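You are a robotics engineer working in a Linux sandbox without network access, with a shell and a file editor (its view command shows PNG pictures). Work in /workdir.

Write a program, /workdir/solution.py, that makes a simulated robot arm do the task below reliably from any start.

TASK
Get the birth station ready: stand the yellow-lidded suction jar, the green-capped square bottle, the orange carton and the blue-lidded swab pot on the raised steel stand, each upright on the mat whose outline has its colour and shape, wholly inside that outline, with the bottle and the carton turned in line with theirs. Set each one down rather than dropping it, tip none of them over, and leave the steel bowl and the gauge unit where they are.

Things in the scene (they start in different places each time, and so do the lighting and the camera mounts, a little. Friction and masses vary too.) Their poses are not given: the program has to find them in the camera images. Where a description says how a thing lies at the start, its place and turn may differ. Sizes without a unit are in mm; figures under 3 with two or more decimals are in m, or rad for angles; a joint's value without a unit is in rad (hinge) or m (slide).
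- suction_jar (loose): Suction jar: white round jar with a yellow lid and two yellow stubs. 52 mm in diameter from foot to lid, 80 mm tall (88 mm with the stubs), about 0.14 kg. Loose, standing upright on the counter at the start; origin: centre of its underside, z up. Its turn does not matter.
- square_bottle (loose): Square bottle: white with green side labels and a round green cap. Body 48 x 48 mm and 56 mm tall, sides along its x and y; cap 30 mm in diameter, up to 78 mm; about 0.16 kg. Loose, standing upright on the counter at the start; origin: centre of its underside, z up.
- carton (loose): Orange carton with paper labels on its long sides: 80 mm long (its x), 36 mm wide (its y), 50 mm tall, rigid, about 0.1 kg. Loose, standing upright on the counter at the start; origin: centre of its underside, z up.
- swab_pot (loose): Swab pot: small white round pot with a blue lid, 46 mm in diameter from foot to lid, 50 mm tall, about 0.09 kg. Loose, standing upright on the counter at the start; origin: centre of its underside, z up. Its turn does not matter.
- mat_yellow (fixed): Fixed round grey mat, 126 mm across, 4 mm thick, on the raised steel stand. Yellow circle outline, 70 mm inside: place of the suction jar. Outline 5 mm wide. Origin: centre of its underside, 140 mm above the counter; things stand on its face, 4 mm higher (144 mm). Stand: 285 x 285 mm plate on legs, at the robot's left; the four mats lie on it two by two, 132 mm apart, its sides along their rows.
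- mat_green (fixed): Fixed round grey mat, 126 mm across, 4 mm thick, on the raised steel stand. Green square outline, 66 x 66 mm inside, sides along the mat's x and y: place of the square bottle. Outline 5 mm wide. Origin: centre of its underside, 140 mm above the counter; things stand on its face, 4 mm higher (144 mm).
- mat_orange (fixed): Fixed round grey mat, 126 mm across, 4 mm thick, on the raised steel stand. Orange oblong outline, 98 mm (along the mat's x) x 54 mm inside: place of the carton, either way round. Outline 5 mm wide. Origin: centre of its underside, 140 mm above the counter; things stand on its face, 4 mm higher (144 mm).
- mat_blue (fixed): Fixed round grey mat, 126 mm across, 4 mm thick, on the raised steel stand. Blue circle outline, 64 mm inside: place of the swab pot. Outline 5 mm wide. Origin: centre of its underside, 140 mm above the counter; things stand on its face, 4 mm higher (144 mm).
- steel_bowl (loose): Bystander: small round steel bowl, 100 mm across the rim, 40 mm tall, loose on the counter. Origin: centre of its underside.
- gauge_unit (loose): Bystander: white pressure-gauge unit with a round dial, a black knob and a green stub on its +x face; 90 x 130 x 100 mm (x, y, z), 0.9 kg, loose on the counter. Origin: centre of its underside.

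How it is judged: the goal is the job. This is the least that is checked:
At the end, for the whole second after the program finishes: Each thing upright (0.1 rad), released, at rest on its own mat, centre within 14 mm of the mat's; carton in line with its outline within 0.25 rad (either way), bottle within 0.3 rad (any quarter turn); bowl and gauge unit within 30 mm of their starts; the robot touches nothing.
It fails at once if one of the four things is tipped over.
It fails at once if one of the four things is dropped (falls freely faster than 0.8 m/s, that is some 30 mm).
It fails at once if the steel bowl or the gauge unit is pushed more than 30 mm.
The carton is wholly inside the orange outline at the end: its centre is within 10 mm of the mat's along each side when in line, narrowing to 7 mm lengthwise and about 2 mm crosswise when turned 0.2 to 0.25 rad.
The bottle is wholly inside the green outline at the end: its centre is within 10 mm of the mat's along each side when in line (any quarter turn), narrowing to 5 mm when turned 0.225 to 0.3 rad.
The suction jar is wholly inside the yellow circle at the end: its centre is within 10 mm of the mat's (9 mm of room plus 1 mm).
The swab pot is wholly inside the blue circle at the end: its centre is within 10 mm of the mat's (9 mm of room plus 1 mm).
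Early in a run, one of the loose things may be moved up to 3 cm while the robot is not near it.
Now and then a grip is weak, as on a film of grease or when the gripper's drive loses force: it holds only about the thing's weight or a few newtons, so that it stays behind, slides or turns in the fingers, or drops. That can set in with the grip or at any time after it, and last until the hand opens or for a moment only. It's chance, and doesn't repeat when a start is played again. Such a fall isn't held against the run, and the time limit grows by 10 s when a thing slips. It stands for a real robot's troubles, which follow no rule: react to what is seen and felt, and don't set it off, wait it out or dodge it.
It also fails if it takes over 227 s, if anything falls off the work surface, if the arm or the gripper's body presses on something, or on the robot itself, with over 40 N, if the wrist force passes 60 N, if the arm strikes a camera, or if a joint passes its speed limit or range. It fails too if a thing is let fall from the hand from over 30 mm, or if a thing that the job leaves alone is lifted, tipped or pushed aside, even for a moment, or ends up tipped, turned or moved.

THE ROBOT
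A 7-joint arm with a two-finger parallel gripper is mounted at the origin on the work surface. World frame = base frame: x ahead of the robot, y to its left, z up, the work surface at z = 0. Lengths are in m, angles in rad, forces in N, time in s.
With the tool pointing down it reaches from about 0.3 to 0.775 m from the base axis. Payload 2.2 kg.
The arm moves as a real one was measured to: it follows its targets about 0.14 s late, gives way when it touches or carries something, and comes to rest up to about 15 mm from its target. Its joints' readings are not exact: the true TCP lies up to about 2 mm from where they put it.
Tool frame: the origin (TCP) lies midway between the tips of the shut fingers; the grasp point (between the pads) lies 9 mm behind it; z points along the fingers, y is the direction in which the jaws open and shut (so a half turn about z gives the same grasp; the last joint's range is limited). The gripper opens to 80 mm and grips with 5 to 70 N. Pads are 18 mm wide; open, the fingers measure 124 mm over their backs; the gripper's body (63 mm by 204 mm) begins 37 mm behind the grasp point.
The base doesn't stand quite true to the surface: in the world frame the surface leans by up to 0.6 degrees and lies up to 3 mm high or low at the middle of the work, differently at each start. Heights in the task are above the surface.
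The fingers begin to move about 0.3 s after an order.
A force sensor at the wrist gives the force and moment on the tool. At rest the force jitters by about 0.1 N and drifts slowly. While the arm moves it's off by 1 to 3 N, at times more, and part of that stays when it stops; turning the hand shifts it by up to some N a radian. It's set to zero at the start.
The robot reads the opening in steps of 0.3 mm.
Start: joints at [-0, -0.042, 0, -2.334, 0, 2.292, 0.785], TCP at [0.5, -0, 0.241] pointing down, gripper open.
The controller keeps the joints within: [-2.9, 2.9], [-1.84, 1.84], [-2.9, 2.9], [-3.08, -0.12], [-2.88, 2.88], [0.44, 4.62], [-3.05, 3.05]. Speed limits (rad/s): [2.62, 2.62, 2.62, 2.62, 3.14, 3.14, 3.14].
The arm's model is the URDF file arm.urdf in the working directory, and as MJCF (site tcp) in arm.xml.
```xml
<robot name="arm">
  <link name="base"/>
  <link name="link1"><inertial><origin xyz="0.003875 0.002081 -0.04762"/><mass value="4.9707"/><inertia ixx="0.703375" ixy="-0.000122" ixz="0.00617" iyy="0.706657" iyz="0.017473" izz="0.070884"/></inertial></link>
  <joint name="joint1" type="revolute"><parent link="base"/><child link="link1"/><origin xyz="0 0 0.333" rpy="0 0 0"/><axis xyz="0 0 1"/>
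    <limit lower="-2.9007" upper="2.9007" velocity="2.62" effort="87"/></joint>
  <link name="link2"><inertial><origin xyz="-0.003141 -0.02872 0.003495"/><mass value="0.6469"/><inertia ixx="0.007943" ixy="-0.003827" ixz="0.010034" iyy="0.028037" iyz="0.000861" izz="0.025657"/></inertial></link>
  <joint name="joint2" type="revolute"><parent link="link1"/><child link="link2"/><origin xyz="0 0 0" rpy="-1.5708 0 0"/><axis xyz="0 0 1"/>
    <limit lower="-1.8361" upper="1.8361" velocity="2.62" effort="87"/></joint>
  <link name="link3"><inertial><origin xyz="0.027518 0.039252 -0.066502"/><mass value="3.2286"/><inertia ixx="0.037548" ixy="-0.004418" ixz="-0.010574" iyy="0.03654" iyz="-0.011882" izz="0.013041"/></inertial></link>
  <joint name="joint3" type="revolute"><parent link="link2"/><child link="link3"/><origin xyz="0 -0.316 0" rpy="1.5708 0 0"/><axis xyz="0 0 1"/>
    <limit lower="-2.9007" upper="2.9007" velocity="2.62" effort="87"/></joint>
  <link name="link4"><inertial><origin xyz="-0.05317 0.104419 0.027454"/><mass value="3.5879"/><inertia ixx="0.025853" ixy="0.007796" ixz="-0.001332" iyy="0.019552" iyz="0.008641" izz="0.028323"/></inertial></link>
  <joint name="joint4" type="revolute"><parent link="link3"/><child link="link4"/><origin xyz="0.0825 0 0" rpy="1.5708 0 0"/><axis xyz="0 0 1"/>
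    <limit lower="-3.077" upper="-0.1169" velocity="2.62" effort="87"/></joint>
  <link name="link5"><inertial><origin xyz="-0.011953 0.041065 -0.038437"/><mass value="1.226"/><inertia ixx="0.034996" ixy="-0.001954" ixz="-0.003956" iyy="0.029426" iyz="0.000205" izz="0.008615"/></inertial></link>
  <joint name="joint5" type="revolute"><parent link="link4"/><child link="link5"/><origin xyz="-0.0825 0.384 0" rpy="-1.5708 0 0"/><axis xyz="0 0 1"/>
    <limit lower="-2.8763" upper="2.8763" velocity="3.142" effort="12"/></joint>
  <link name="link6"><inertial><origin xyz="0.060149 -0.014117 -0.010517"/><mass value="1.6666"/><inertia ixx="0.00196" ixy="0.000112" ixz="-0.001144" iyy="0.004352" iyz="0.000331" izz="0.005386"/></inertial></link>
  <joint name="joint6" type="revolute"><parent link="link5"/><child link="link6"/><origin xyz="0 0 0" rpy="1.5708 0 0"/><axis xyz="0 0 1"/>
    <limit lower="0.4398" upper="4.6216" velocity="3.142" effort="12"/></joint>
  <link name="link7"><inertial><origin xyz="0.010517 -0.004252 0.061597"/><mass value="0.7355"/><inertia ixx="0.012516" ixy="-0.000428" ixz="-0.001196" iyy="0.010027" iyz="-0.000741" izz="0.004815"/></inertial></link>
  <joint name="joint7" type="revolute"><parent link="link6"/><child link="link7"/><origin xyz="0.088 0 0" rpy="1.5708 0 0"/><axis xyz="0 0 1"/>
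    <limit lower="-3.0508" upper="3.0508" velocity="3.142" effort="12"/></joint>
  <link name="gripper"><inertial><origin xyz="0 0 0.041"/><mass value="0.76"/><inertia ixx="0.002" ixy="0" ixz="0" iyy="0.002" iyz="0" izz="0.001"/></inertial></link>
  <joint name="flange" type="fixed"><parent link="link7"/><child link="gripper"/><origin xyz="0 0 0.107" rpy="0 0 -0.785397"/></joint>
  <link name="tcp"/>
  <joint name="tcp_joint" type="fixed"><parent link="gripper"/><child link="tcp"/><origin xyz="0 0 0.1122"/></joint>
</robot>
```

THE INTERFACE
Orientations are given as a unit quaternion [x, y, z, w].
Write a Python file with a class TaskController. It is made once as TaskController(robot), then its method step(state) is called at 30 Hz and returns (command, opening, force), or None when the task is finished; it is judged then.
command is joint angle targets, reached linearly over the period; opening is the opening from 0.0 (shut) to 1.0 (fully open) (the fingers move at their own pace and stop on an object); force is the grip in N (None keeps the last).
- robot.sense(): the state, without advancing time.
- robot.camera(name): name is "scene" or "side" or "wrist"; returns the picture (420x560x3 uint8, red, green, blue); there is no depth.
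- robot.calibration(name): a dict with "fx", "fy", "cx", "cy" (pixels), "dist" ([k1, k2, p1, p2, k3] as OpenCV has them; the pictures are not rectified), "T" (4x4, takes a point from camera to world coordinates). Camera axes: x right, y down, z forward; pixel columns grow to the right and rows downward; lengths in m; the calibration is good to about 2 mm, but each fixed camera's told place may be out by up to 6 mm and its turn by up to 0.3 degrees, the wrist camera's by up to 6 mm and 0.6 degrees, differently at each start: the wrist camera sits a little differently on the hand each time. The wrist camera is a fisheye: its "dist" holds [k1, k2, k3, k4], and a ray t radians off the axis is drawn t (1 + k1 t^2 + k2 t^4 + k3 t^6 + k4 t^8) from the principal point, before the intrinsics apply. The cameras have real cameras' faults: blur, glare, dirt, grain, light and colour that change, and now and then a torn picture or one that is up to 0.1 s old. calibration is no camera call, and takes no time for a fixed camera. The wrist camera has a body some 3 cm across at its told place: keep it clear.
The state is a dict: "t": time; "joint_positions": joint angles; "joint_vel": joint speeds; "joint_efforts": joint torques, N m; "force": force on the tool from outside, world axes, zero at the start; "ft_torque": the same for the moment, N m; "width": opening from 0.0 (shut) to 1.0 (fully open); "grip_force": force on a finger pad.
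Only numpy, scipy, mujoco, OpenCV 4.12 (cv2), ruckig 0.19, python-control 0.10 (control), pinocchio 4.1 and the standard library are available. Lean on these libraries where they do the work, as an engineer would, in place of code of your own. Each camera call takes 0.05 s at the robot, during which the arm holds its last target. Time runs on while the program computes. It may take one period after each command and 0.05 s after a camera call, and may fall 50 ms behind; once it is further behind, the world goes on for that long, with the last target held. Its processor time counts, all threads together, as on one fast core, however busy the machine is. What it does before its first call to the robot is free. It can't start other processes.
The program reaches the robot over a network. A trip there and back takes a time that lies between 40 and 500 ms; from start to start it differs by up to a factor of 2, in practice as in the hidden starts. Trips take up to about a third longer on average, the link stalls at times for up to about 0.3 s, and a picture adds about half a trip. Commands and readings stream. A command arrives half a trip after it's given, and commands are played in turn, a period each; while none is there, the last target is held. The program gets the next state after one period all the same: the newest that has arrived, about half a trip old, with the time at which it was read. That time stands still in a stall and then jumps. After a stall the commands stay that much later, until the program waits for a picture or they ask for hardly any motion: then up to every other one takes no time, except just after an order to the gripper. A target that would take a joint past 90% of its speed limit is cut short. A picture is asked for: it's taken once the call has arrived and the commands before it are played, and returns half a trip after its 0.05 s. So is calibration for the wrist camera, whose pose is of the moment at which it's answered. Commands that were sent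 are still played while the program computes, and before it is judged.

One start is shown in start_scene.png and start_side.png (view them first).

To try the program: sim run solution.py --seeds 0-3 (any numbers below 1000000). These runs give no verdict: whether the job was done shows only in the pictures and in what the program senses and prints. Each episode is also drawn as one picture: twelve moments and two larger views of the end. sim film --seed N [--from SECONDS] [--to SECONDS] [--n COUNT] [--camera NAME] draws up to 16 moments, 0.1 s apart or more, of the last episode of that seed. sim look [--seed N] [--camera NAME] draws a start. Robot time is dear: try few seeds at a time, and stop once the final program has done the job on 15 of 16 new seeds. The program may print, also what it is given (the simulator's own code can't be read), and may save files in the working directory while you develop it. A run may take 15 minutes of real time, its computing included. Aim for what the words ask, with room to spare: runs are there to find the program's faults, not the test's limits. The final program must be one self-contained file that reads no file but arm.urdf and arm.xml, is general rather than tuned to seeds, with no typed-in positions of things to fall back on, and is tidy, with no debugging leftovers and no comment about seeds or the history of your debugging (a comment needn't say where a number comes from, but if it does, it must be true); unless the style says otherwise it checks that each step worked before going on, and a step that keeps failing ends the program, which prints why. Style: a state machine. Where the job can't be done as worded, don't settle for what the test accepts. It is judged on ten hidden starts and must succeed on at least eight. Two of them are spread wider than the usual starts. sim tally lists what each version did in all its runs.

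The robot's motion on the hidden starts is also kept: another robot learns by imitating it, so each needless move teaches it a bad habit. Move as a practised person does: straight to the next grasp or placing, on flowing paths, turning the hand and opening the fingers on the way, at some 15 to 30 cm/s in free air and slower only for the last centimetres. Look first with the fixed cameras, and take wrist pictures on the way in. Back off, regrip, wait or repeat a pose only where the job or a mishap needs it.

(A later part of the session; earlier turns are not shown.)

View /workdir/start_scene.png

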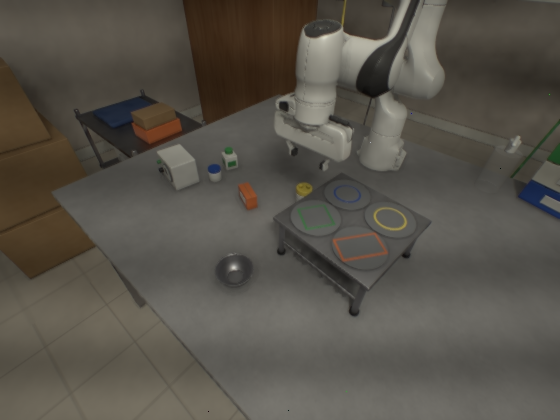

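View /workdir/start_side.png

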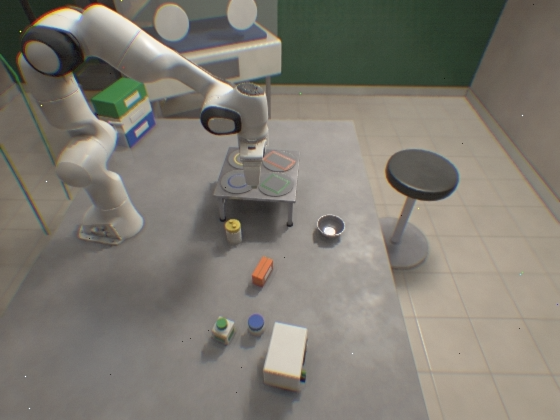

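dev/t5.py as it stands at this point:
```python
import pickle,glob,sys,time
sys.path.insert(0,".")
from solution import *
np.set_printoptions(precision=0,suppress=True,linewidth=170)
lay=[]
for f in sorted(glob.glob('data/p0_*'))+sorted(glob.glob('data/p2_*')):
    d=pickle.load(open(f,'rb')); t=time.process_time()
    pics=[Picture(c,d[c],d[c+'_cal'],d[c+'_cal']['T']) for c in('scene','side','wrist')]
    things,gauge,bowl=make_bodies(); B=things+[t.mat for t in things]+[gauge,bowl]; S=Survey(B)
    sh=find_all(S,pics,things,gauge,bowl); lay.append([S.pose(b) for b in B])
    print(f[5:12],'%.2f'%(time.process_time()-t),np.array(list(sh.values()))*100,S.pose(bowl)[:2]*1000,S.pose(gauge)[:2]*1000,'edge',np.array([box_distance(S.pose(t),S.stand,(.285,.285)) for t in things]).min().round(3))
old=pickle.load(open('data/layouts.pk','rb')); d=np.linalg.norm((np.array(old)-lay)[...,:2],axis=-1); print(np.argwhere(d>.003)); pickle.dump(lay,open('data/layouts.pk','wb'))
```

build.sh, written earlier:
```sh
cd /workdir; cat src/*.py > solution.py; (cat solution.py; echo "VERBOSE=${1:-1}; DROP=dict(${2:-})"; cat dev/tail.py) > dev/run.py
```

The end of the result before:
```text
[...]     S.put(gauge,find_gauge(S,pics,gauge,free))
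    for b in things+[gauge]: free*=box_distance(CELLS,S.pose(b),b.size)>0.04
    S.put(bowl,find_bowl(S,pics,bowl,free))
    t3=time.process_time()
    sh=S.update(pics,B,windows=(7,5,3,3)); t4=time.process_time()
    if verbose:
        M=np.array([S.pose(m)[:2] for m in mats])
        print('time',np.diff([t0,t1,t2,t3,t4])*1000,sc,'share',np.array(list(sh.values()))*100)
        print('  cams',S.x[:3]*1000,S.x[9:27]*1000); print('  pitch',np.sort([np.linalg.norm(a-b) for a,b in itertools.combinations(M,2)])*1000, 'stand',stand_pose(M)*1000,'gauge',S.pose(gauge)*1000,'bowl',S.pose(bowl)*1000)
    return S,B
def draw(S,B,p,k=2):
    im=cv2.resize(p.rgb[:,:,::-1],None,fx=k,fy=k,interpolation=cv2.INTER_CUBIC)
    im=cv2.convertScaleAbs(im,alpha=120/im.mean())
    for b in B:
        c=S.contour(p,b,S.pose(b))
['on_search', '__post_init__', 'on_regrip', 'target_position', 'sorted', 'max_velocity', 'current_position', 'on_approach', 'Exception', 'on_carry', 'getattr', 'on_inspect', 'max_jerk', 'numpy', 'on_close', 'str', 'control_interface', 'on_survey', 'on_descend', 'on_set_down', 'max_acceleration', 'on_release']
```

```bash
cd /workdir && export OMP_NUM_THREADS=1 && python dev/t5.py; sim tally | tail -30
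```

```text
p0_0_11 1.79 [ 96.  86. 100. 100. 100.  75. 100. 100. 100. 100.] [747. -50.] [ 589. -436.] edge 0.216
p0_1_11 1.72 [100.  86. 100.  92.  89.  90. 100. 100. 100. 100.] [750. -23.] [ 643. -503.] edge 0.179
p0_2_11 2.23 [ 98. 100. 100.  96.  86.  81. 100. 100. 100. 100.] [811. -58.] [ 550. -485.] edge 0.079
p0_3_11 1.87 [ 94.  91. 100.  94.  89. 100. 100. 100. 100. 100.] [760. -18.] [ 592. -454.] edge 0.119
p0_4_17 1.90 [ 90.  78. 100.  88.  86.  83. 100. 100. 100. 100.] [775. -20.] [ 565. -471.] edge 0.292
p0_5_17 1.77 [ 94.  95. 100.  88.  94.  80. 100. 100. 100. 100.] [769. -23.] [ 583. -508.] edge 0.043
p0_6_17 1.87 [ 97.  86. 100.  98.  94.  83. 100. 100. 100. 100.] [805.  18.] [ 606. -454.] edge 0.071
p0_7_18 1.74 [ 92.  91. 100. 100.  97.  81. 100. 100. 100. 100.] [788. -25.] [ 589. -488.] edge 0.029
p2_s008 1.80 [ 94.  91. 100.  92.  83.  81. 100. 100. 100. 100.] [727. -30.] [ 531. -476.] edge 0.141
p2_s009 1.80 [ 96.  88.  92.  88.  86.  80. 100. 100. 100. 100.] [793. -23.] [ 678. -460.] edge 0.219
p2_s010 1.81 [ 98.  88. 100.  92. 100.  70. 100. 100. 100. 100.] [797.  10.] [ 594. -486.] edge 0.166
p2_s011 1.50 [ 90.  76.  97.  90.  83.  89. 100. 100. 100. 100.] [797. -42.] [ 581. -475.] edge 0.227
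p2_s012 1.52 [ 94.  88. 100.  98. 100.  80. 100. 100. 100. 100.] [789. -59.] [ 589. -483.] edge 0.238
p2_s013 1.89 [ 96.  86. 100. 100.  89.  80. 100. 100. 100. 100.] [779.  -9.] [ 586. -479.] edge 0.035
p2_s014 1.86 [ 94.  83. 100.  90.  83.  78. 100. 100. 100. 100.] [726. -53.] [ 566. -493.] edge 0.12
p2_s015 1.78 [ 96.  79. 100.  94.  94.  86. 100. 100. 100. 100.] [750. -46.] [ 609. -441.] edge 0.224
p2_s016 1.84 [ 98.  63. 100.  92.  97.  91. 100. 100. 100. 100.] [738. -19.] [ 556. -494.] edge 0.212
p2_s017 1.94 [ 90.  90. 100.  90.  89.  92. 100. 100. 100. 100.] [752. -17.] [ 557. -443.] edge 0.222
p2_s018 1.66 [ 94.  64. 100.  92.  94.  81. 100. 100. 100. 100.] [ 791. -102.] [ 592. -447.] edge 0.178
p2_s019 1.90 [100.  68.  97.  96. 100.  89. 100. 100. 100. 100.] [790. -32.] [ 606. -515.] edge 0.08
p2_s020 1.67 [ 96.  81. 100.  94.  89.  80. 100. 100. 100. 100.] [792. -16.] [ 577. -508.] edge 0.101
p2_s021 1.66 [ 97.  80. 100.  92.  82.  72. 100. 100. 100. 100.] [754. -95.] [ 661. -505.] edge 0.053
p2_s022 1.86 [ 98.  97. 100.  98.  94.  81. 100. 100. 100. 100.] [757. -64.] [ 626. -429.] edge 0.105
p2_s023 1.20 [ 92.  78. 100.  92.  72.  90. 100. 100. 100. 100.] [793. -66.] [ 594. -442.] edge 0.077
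p2_s024 1.26 [ 96.  95. 100.  94.  94.  97. 100. 100. 100. 100.] [798. -48.] [ 654. -436.] edge 0.126
p2_s025 1.14 [ 94.  85. 100.  92.  83.  82. 100. 100. 100. 100.] [785. -86.] [ 629. -469.] edge 0.19
p2_s026 1.19 [ 94.  71. 100.  92.  97.  86. 100. 100. 100. 100.] [742. -70.] [ 574. -460.] edge 0.263
p2_s027 1.69 [ 94.  83. 100.  94.  83.  81. 100. 100. 100. 100.] [764. -23.] [ 587. -480.] edge 0.127
p2_s028 1.82 [ 96.  75. 100.  92.  94.  85. 100. 100. 100. 100.] [799. -94.] [ 606. -462.] edge 0.189
p2_s029 1.79 [ 96.  95. 100.  96.  83.  86. 100. 100. 100. 100.] [773. -45.] [ 599. -524.] edge 0.136
p2_s030 1.43 [ 98.  66. 100.  96.  86.  83. 100. 100. 100. 100.] [731. -21.] [ 609. -472.] edge 0.246
p2_s031 1.23 [ 98.  78. 100.  92.  89.  80. 100. 100. 100. 100.] [792. -50.] [ 550. -480.] edge 0.173
p2_s032 1.87 [ 96.  86. 100.  90.  94.  90. 100. 100. 100. 100.] [782. -13.] [ 621. -490.] edge 0.272
p2_s033 1.83 [ 96.  79. 100.  91. 100.  70. 100. 100. 100. 100.] [788. -12.] [ 583. -431.] edge 0.029
p2_s034 1.64 [ 96.  91.  97.  92.  92.  82. 100. 100. 100. 100.] [762. -88.] [ 619. -497.] edge 0.199
p2_s035 1.19 [ 96.  62. 100.  98.  94.  69. 100. 100. 100. 100.] [743. -77.] [ 611. -469.] edge -0.018
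[]
version 1, dev/probe0.py: 8 runs, on seeds 0-7; peak wrist force 0 N, highest fall 0 mm, largest shift of a thing to be left alone 0 mm
version 2, dev/probe1.py: 2 runs, on seeds 2-3; peak wrist force 1 N, highest fall 0 mm, largest shift of a thing to be left alone 0 mm
version 3, dev/run.py: 2 runs, on seeds 0-1; peak wrist force 8 N, highest fall 0 mm, largest shift of a thing to be left alone 0 mm
version 4, dev/probe2.py: 28 runs, on seeds 8-35; peak wrist force 0 N, highest fall 0 mm, largest shift of a thing to be left alone 0 mm
version 5, dev/run.py: 4 runs, on seeds 4-7; peak wrist force 6 N, highest fall 0 mm, largest shift of a thing to be left alone 0 mm
version 6, dev/run.py: 4 runs, on seeds 9,13,33,35; peak wrist force 6 N, highest fall 0 mm, largest shift of a thing to be left alone 0 mm
version 7, dev/run.py: 3 runs, on seeds 8,11,15; peak wrist force 66 N, highest fall 121 mm, largest shift of a thing to be left alone 4 mm
version 8, dev/run.py: 2 runs, on seeds 8,11; peak wrist force 9 N, highest fall 116 mm, largest shift of a thing to be left alone 0 mm
version 9, dev/run.py: 4 runs, on seeds 9,13,21,33; peak wrist force 6 N, highest fall 6 mm, largest shift of a thing to be left alone 0 mm
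The program as it stands hasn't run.
```

```bash
cd /workdir && export OMP_NUM_THREADS=1 && sim run solution.py --seeds 100-103
```

```text
seed 100: ran (64.07 s, 1.13 s of it while the program computed)
  peaks (forces smoothed over 0.04 s; joint_speed as a share of its limit): {'wrist_N': 4.97, 'joint_speed': 0.29}
  printed:
    52.4 s: the carton is not in its place
    Done: all four stand inside their outlines (mm to spare: suction jar 7.0, square bottle 8.0, carton 6.8, swab pot 8.6).
seed 101: ran (56.03 s, 1.0 s of it while the program computed)
  peaks (forces smoothed over 0.04 s; joint_speed as a share of its limit): {'wrist_N': 4.62, 'joint_speed': 0.72}
  printed:
    31.9 s: the grip on the swab pot is weak
    Done: all four stand inside their outlines (mm to spare: suction jar 4.7, square bottle 7.2, carton 8.1, swab pot 6.8).
seed 102: ran (55.44 s, 1.46 s of it while the program computed)
  peaks (forces smoothed over 0.04 s; joint_speed as a share of its limit): {'wrist_N': 5.17, 'joint_speed': 0.33}
  printed:
    26.0 s: the carton can't be seen to stand where it was put
    Done: all four stand inside their outlines (mm to spare: suction jar 7.8, square bottle 7.6, carton 6.9, swab pot 8.2).
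seed 103: ran (48.24 s, 0.62 s of it while the program computed)
  peaks (forces smoothed over 0.04 s; joint_speed as a share of its limit): {'wrist_N': 6.14, 'joint_speed': 0.37}
  printed:
    Done: all four stand inside their outlines (mm to spare: suction jar 7.2, square bottle 8.0, carton 7.7, swab pot 8.5).
seed 100 drawn, picture: /workdir/pics/film_61_100.png
seed 101 drawn, picture: /workdir/pics/film_61_101.png
seed 102 drawn, picture: /workdir/pics/film_61_102.png
seed 103 drawn, picture: /workdir/pics/film_61_103.png
4 run
```

View /workdir/pics/film_61_100.png

View /workdir/pics/film_61_102.png

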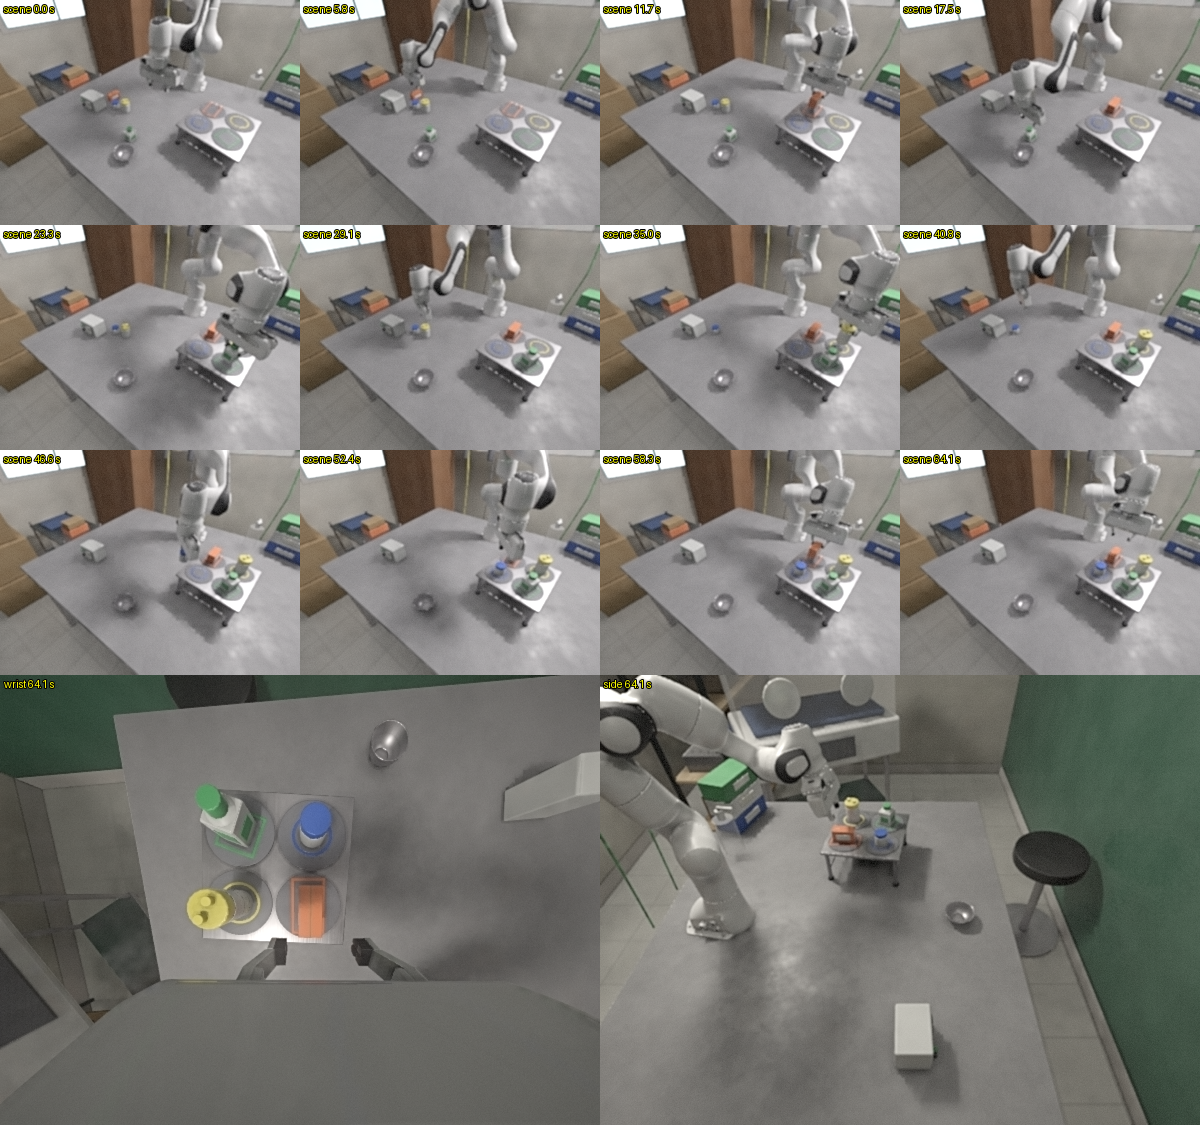

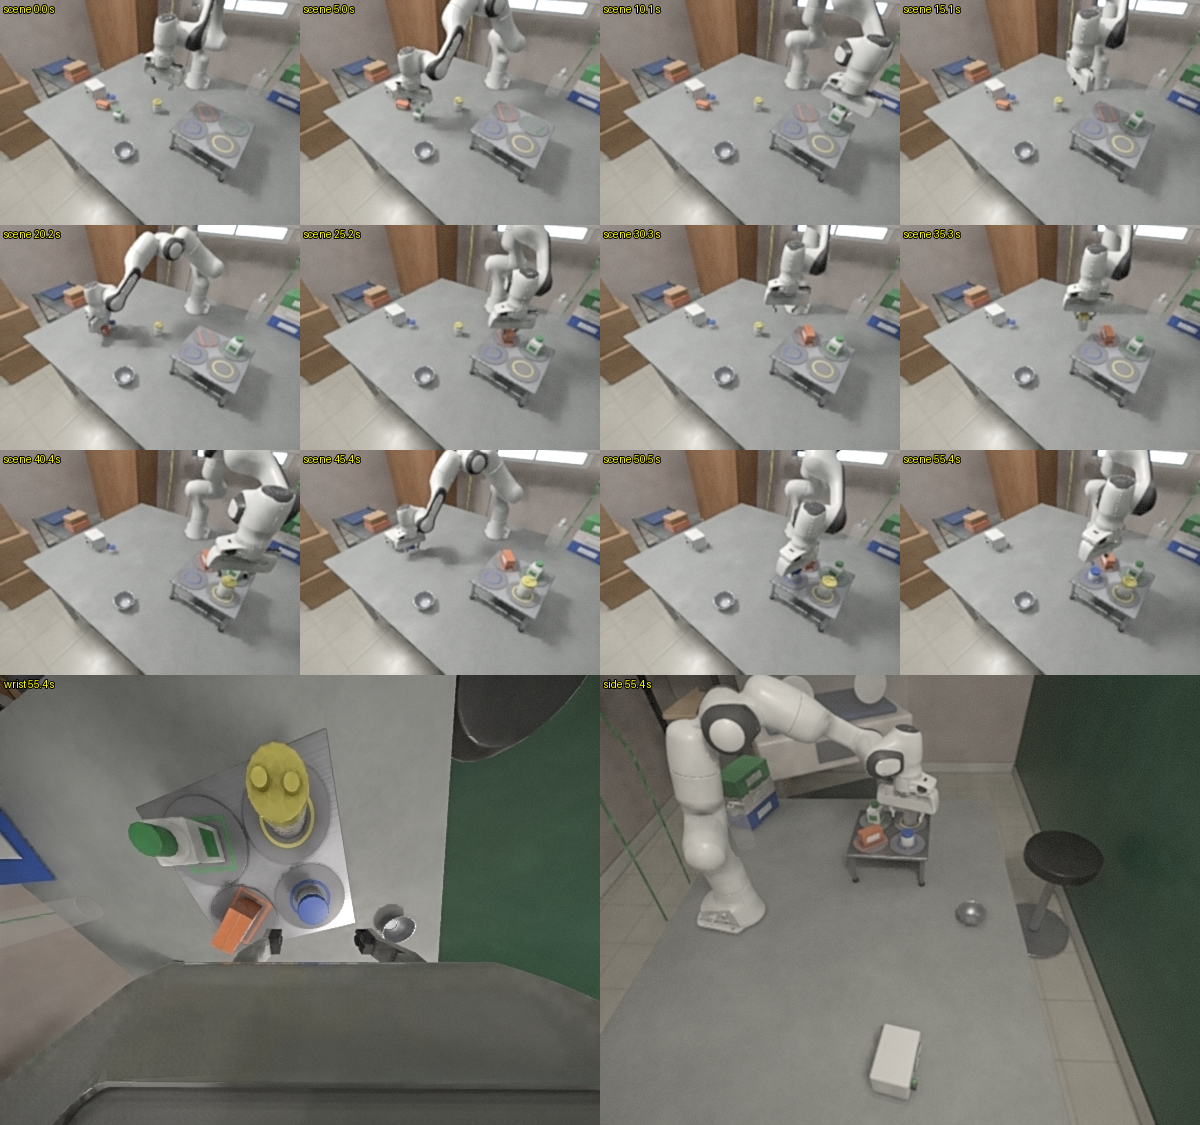

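```bash
cd /workdir && export OMP_NUM_THREADS=1 && sh dev/build.sh 1 && sim run dev/run.py --seeds 100,102; cat dev/t8.py dev/t4.py
```

```text
seed 100: ran (66.92 s, 1.03 s of it while the program computed)
  peaks (forces smoothed over 0.04 s; joint_speed as a share of its limit): {'wrist_N': 5.74, 'joint_speed': 0.47}
  printed:
      2.3 SURVEY  >APPROACH 
      5.2 APPROACH>DESCEND  carton        room  20 err [ 0.9  0.6  1.3  1.  -3.6] w 61.9 gf 0 F [-0.5 -0.   0.4] GRIP lean 0.00 h 0.039 sh -0.022 tw 0.00 slide 0.00
      6.4 DESCEND >CLOSE    carton        room  20 err [ 0.5  0.8  8.1  1.3 -2.8] w 61.9 gf 0 F [-0.6  0.1 -0.2]
      7.2 CLOSE   >CARRY    carton        room  20 err [ 1.2  0.2  0.9  1.4 -3.6] w 35.5 gf 40 F [-0.1  0.1  0.4]
     11.2 CARRY   >SET_DOWN carton        room  20 err [-1.1 -0.8  0.4 -1.3 -3.8] w 35.5 gf 40 F [-0.3 -0.  -0.8] held [-1.3 -0.1 -2.5] [ 0.  -0.  -9.6]
     12.4 SET_DOWN>RELEASE  carton        room  20 err [-0.6 -0.6  4.2 -1.5 -3.7] w 35.5 gf 40 F [-0.2  1.   2.7]
     13.5 RELEASE >APPROACH carton        room  20 err [-0.6 -0.5  1.4 -1.5 -4.3] w 61.9 gf 0 F [-0.3 -0.   0.4] | [-0.5 -0.6 -4.3]
     17.0 APPROACH>DESCEND  square bottle room  25 err [-0.1 -0.2 -0.1 -0.7 -4.6] w 74.1 gf 0 F [-0.2  0.2  0.5]
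     18.1 DESCEND >CLOSE    square bottle room  25 err [-0.2 -0.4  4.8 -0.9 -3.9] w 74.1 gf 0 F [ 0.4  0.3 -0.6]
     18.9 CLOSE   >CARRY    square bottle room  25 err [ 0.  -0.4  0.4 -0.8 -4.5] w 47.4 gf 40 F [-0.4 -0.   0.5]
     22.4 CARRY   >SET_DOWN square bottle room  25 err [-0.5 -0.9 -0.4 -1.7 -0.5] w 47.4 gf 40 F [-0.6  0.  -1.5] held [ 0.2  0.5 -1.1] [0.  0.  5.9]
     23.5 SET_DOWN>RELEASE  square bottle room  25 err [ 0.1 -0.6  4.9 -1.7 -1.6] w 47.4 gf 40 F [-0.9 -0.1  0.5]
     24.6 RELEASE >APPROACH square bottle room  25 err [ 0.  -0.7  0.9 -1.8 -1.4] w 73.8 gf 0 F [-0.8 -0.   0.1] | [ 0.8 -0.6 -9.4]
     28.7 APPROACH>DESCEND  suction jar   room  22 err [ 0.6  0.5  0.7 -0.6 -4.3] w 77.9 gf 0 F [-0.8  0.   0.2]
     29.8 DESCEND >CLOSE    suction jar   room  22 err [ 0.6  0.2  5.8 -0.5 -3.7] w 77.9 gf 0 F [-1.  -0.1 -0.4]
     30.6 CLOSE   >CARRY    suction jar   room  22 err [ 0.6  0.2  0.8 -0.5 -4.6] w 51.2 gf 40 F [-0.9  0.5  0.4]
     34.9 CARRY   >SET_DOWN suction jar   room  22 err [-0.5 -1.2 -0.7 -1.8 -2. ] w 51.2 gf 40 F [-0.9  0.4 -1.4] held [-0.   0.2 -2.2] [ 0. -0.  0.]
     36.1 SET_DOWN>RELEASE  suction jar   room  22 err [-0.5 -1.3  3.3 -1.8 -2.1] w 51.2 gf 40 F [-4.4 -1.8  7.8]
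     37.2 RELEASE >APPROACH suction jar   room  22 err [-0.2 -1.   1.1 -1.6 -2.7] w 77.9 gf 0 F [-0.8  0.   0.6] | [-0.9 -0.7  0. ]
     41.6 APPROACH>DESCEND  swab pot      room  18 err [ 0.6  0.6  0.4 -0.2 -4.8] w 71.9 gf 0 F [-1.   0.1  0.2]
     42.7 DESCEND >CLOSE    swab pot      room  18 err [ 0.6  0.4 14.6 -0.  -3.9] w 71.9 gf 0 F [-1.2  0.3 -1.2]
     43.6 CLOSE   >CARRY    swab pot      room  18 err [ 0.7  0.3  0.7 -0.  -4.9] w 44.9 gf 40 F [-1.   0.1  0.2]
     44.0 CARRY   >REGRIP   swab pot      room  18 err [ 0.7  0.3 -1.6 -0.  -5. ] w 45.5 gf 5 F [-1.1  0.2  0.4] held [-0.5  0.  -0.7] [0. 0. 0.]
    44.0 s: the grip on the swab pot is weak
     45.4 REGRIP  >CLOSE    swab pot      room  18 err [ 1.   0.2  1.5 -0.  -5.5] w 55.6 gf 0 F [-1.1  0.2  0. ]
     46.3 CLOSE   >CARRY    swab pot      room  18 err [ 0.8  0.3  0.6 -0.  -5. ] w 44.9 gf 40 F [-1.   0.2  0.3]
     50.0 CARRY   >SET_DOWN swab pot      room  18 err [-0.7 -0.6  0.3 -1.6 -1.4] w 44.9 gf 40 F [-1.8  0.2 -0.6] held [ 0.2 -0.3 -4.5] [ 0. -0.  0.]
     51.3 SET_DOWN>RELEASE  swab pot      room  18 err [ 0.1 -0.2  5.1 -1.4 -2. ] w 44.9 gf 40 F [-2.1  0.2  1.7]
     52.3 RELEASE >INSPECT  swab pot      room  18 err [-0.1 -0.3  1.  -1.5 -1.7] w 71.9 gf 0 F [-1.5  0.4  0.4] | [-0.1 -0.   0. ]
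    55.0 s: the carton is not in its place
     55.0 INSPECT >APPROACH swab pot      room  18 err [-0.7 -0.3  0.2 -1.4 -2. ] w 71.9 gf 0 F [-1.6  0.4  0.2] | [ 2.  -1.6  0. ] | [  0.4  -1.1 -11.5] | [ -0.3   7.4 164.4] | [ 0.5 -0.4  0. ]
       cal [-0.7  1.8  5.8] [-0.8 -3.6 -1.7  1.2 -0.5 -9.4]
     57.3 APPROACH>DESCEND  carton        room  16 err [-0.4 -1.5  2.1 -0.8 -8.9] w 61.9 gf 0 F [-0.   0.2  0.5] GRIP lean -0.52 h 0.039 sh -0.022 tw 0.00 slide 0.00
     58.5 DESCEND >CLOSE    carton        room  16 err [ -0.1  -0.6   9.1  -4.9 -11.6] w 61.9 gf 0 F [-0.7  0.   0.8]
     59.2 CLOSE   >CARRY    carton        room  16 err [-0.5 -0.5  2.2 -4.6 -6.1] w 35.5 gf 40 F [-0.4  0.2  0.3]
     60.7 CARRY   >SET_DOWN carton        room  16 err [  0.3  -1.5   1.7   4.4 -14.5] w 35.5 gf 40 F [-0.4  0.2 -0.7] held [-0.   0.6 -4. ] [ 8.3  0.  14.4]
     62.1 SET_DOWN>RELEASE  carton        room  16 err [  0.5  -0.3   5.   -3.7 -10.2] w 35.5 gf 40 F [-0.6  0.1  1.2]
     63.2 RELEASE >INSPECT  carton        room  16 err [  0.9  -1.    2.2   3.8 -13.7] w 61.9 gf 0 F [-0.3  0.2  0.2] | [ 0.6 -0.6  2.3]
     65.2 INSPECT >DONE     carton        room  16 err [  0.2  -1.8   2.    3.6 -14.6] w 61.9 gf 0 F [-0.1  0.3  0.3] | [-0.3 -1.8  0. ] | [-0.1 -1.1 -6.2] | [ 3.  -0.7 -3.3] | [ 0.1 -0.3  0. ]
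       cal [-1.7  1.6  5.6] [-0.9 -4.5 -1.1  1.6 -0.7 -9.3]
    Done: all four stand inside their outlines (mm to spare: suction jar 7.1, square bottle 7.8, carton 5.9, swab pot 8.7).
    weak drive [43.7 47.6] 15 4.990348219871521
    data/r_20567.pkl
seed 102: ran (52.31 s, 0.59 s of it while the program computed)
  peaks (forces smoothed over 0.04 s; joint_speed as a share of its limit): {'wrist_N': 5.54, 'joint_speed': 0.33}
  printed:
      1.9 SURVEY  >APPROACH 
      4.2 APPROACH>DESCEND  square bottle room  25 err [ 0.1 -0.   0.3  0.7  2.2] w 74.1 gf 0 F [-0.2  0.1  0.2]
      5.4 DESCEND >CLOSE    square bottle room  25 err [ 0.  -0.2  4.5  0.8  2.9] w 74.1 gf 0 F [ 0.3  0.3 -0.3]
      6.1 CLOSE   >CARRY    square bottle room  25 err [ 0.3 -0.2  0.5  0.8  2.2] w 47.4 gf 40 F [-0.4  0.   0.6]
     10.0 CARRY   >SET_DOWN square bottle room  25 err [-0.4 -1.3  0.4 -0.9 -1.4] w 47.4 gf 40 F [-0.1  0.4 -1.3] held [-0.3 -1.7 -1.5] [-0.   0.  -4.6]
     11.2 SET_DOWN>RELEASE  square bottle room  25 err [ 0.4 -1.1  5.1 -1.  -1.9] w 47.4 gf 40 F [-0.8 -0.5  3.9]
     12.4 RELEASE >APPROACH square bottle room  25 err [ 0.1 -1.1  1.1 -0.8 -1.3] w 74.1 gf 0 F [-0.1  0.1  0.2] | [ 0.1 -1.1 -2.5]
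     17.1 APPROACH>DESCEND  carton        room   9 err [ 0.   0.7  0.2  1.1 -8. ] w 61.9 gf 0 F [0.4 0.1 0.1]
     18.2 DESCEND >CLOSE    carton        room   9 err [-0.2  0.4  6.8  0.7 -7. ] w 61.9 gf 0 F [-0.4  0.5 -0.9]
     19.0 CLOSE   >CARRY    carton        room   9 err [-0.   0.3  0.2  0.8 -7.6] w 35.5 gf 40 F [0.2 0.7 0.3]
     23.3 CARRY   >SET_DOWN carton        room   9 err [-0.6 -0.8  0.7 -0.4  3.6] w 35.5 gf 40 F [ 0.1 -0.1 -1. ] held [-1.9 -0.  -0.8] [ 0.   0.  14.5]
     24.5 SET_DOWN>RELEASE  carton        room   9 err [ 0.6 -0.4  4.9 -0.3  0.4] w 35.5 gf 40 F [-0.5 -0.3  1. ]
     25.5 RELEASE >APPROACH carton        room   9 err [-0.1 -0.7  1.1 -0.3  2.8] w 61.9 gf 0 F [-0.   0.1 -0. ] | [-2.9 -2.5 -7.7]
     28.4 APPROACH>DESCEND  suction jar   room  25 err [0.7 0.1 1.7 0.3 3.1] w 77.9 gf 0 F [-0.3 -0.1 -0.1]
     29.6 DESCEND >CLOSE    suction jar   room  25 err [ 0.3 -0.  11.6  0.3  4.2] w 77.9 gf 0 F [-0.   0.3 -0.6]
     30.4 CLOSE   >CARRY    suction jar   room  25 err [ 1.3 -0.2  1.8  0.5  3.4] w 51.2 gf 40 F [-0.4 -0.1  0.2]
     33.9 CARRY   >SET_DOWN suction jar   room  25 err [-0.2 -1.3 -1.1 -0.9  5.4] w 51.2 gf 40 F [-0.2 -0.2 -2. ] held [-3.3 -0.1 -4.9] [ 0. -0.  0.]
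     35.2 SET_DOWN>RELEASE  suction jar   room  25 err [ 0.2 -0.8  2.5 -0.6  4.2] w 51.2 gf 40 F [-0.7 -0.2  0.1]
     36.3 RELEASE >APPROACH suction jar   room  25 err [ 0.2 -0.8  1.  -0.7  3.9] w 77.9 gf 0 F [-0.2 -0.1  0.1] | [ 0.3 -0.5  0. ]
     40.8 APPROACH>DESCEND  swab pot      room  18 err [ 0.8 -0.1  0.4  0.3 10.4] w 71.9 gf 0 F [-0.  -0.   0.2]
     41.9 DESCEND >CLOSE    swab pot      room  18 err [ 0.8  0.1  8.   1.2 10.3] w 71.9 gf 0 F [-0.1 -0.3 -0.7]
     42.7 CLOSE   >CARRY    swab pot      room  18 err [ 0.9 -0.   0.7  1.3 10.5] w 44.9 gf 40 F [-0.4 -0.2  0.2]
     46.5 CARRY   >SET_DOWN swab pot      room  18 err [-0.2 -0.7  0.1 -0.7  6.6] w 44.9 gf 40 F [-0.1 -0.4 -1. ] held [-1.6  0.2 -7.8] [ 0. -0.  0.]
     47.7 SET_DOWN>RELEASE  swab pot      room  18 err [ 0.7 -0.5  4.8 -0.4  5.1] w 44.9 gf 40 F [-0.3 -0.4  1. ]
     48.8 RELEASE >INSPECT  swab pot      room  18 err [ 0.3 -0.6  0.9 -0.3  5.9] w 71.9 gf 0 F [ 0.2 -0.3  0.1] | [ 0.6 -1.3  0. ]
     50.8 INSPECT >DONE     swab pot      room  18 err [-0.3 -0.6  0.1 -0.7  5.9] w 71.9 gf 0 F [ 0.  -0.1 -0.3] | [ 1.  -0.7  0. ] | [ 1.  -1.6  0.7] | [  1.7   0.9 -10.8] | [ 1.  -0.7  0. ]
       cal [-3.1  7.4  0.6] [ 0.3  2.4 -4.5  0.7 -3.7 -2.3]
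    Done: all four stand inside their outlines (mm to spare: suction jar 7.8, square bottle 7.6, carton 6.9, swab pot 7.8).
    weak drive [43.6 43.7] 4 9.286738336086273
    data/r_20568.pkl
seed 100 drawn, picture: /workdir/pics/film_63_100.png
seed 102 drawn, picture: /workdir/pics/film_63_102.png
2 run
import pickle,glob,sys,time
sys.path.insert(0,'.')
from solution import *
np.set_printoptions(precision=1,suppress=True,linewidth=170)
c=TaskController(None); S=c.survey; ims=[]
for a in sys.argv[1:]:
    f,t0,t1=a.split(':'); d=pickle.load(open('data/r_%s.pkl'%f,'rb'))
    for r in d['pics']:
        if r['state'] not in('CARRY','RELEASE') or r['sensed']['width']<.1 or not float(t0)<r['sensed']['t']<float(t1): continue
        th=[t for t in c.things if t.name==r['thing']][0]; S.x=r['x']; p=Picture('wrist',r['rgb'],r['cal'],r['T'])
        cam=np.linalg.inv(r['hand'])@S.camera_pose(p); h0=r['held']
        c.sensed=r['sensed']; c.held=h0; c.job=Job(th,*[True]*7); ok=c.measure_held(p); h=c.held
        txt='%s %s %.1f w%.0f ok%d %s %s'%(f,r['state'][:3],r['sensed']['t'],r['sensed']['width']*80,ok,(h-h0)[:3,3]*1e3,(Rotation.from_matrix((h@np.linalg.inv(h0))[:3,:3]).as_rotvec()*1e3).round())
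        t0_=time.process_time(); sh=find_held(p,cam,th,h0)[1]; print(txt,th.name,'%.2f %.2f  cpu %.2f'%(fit_held(p,cam,th,h0,.001)[1],sh,time.process_time()-t0_))
        im=cv2.resize(r['rgb'][130:350,210:430,::-1],None,fx=2,fy=2,interpolation=cv2.INTER_CUBIC); im=cv2.convertScaleAbs(im,alpha=120/im.mean())
        P=lambda u:tuple(((u-(210,130)+.5)*2).astype(int).tolist())
        for hh,col in((h0,(255,0,255)),(h,(255,255,0))):
            for uv in Contour(p,cam,th.edges,hh).uv: cv2.circle(im,P(uv),2,col,-1)
        cv2.putText(im,txt,(2,14),0,.4,(0,255,255)); ims.append(im)
while len(ims)%4: ims.append(ims[0]*0)
cv2.imwrite('pics/a.png',np.vstack([np.hstack(ims[i:i+4]) for i in range(0,min(len(ims),16),4)]))
exec(open('dev/t1.py').read().split("if __name__")[0].replace("'20_vision.py'","'20_vision.py','30_arm.py','40_plan.py'"))
d=pickle.load(open('data/r_4715.pkl','rb'))
things,gauge,bowl=make_bodies(); mats=[t.mat for t in things]; S=Survey(things+[gauge,bowl]+mats); S.x=d['x']
sp=stand_pose(np.array([S.pose(m)[:2] for m in mats])); F=frame((sp[0],sp[1],0),UP*sp[2])
out=[]
arm=Arm()
for i,box_ in((3,(0,60,210,330)),(9,(0,0,300,320)),(0,(260,160,450,330)),(0,(260,0,450,190)),(1,(180,40,330,240)),(15,(300,0,480,190))):
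    r=d['pics'][i]; p=Picture(r['cam'],r['rgb'],r['cal'],r['T']); C=np.linalg.inv(S.camera_pose(p))
    k=620/(box_[3]-box_[1]); im=cv2.resize(r['rgb'][box_[1]:box_[3],box_[0]:box_[2],::-1],None,fx=k,fy=k,interpolation=cv2.INTER_CUBIC)
    def line(P,col,F=F):
        P=np.concatenate([np.linspace(a,b,12) for a,b in zip(P[:-1],P[1:])]); uv,ok=p.project(apply(C@F,np.array(P,float)))
        for q in uv: cv2.circle(im,tuple((((q+.5)-box_[:2])*k).astype(int).tolist()),1,col,-1)
    h=.1425; sq=np.array([[1,1],[1,-1],[-1,-1],[-1,1],[1,1]])
    line(np.c_[sq*h,[.14]*5],(0,0,255)); line(np.c_[sq*h,[.128]*5],(0,255,0))
    for c in sq[:4]: line([[*(c*.125),0],[*(c*.125),.128]],(255,0,0))
    for x in(-.125,.125): line([[x,-.125,.05],[x,.125,.05]],(0,255,255))
    if r['cam']!='wrist':
        T=np.linalg.inv(S.counter())@arm.tool(r['sensed']['joint_positions'])
        for z in(-.046,-.112): line(np.c_[sq*(.0315,.102),[z]*5],(255,0,255),T)
        for z in(-.112,-.16): line(np.r_[spokes(12),spokes(12)[:1]]*.047+UP*z,(255,255,0),T)
    out.append(im)
a=np.hstack(out[:3]);b=np.hstack(out[3:]);w=min(a.shape[1],b.shape[1]);cv2.imwrite('pics/a.png',np.vstack([a[:,:w],b[:,:w]]))
```

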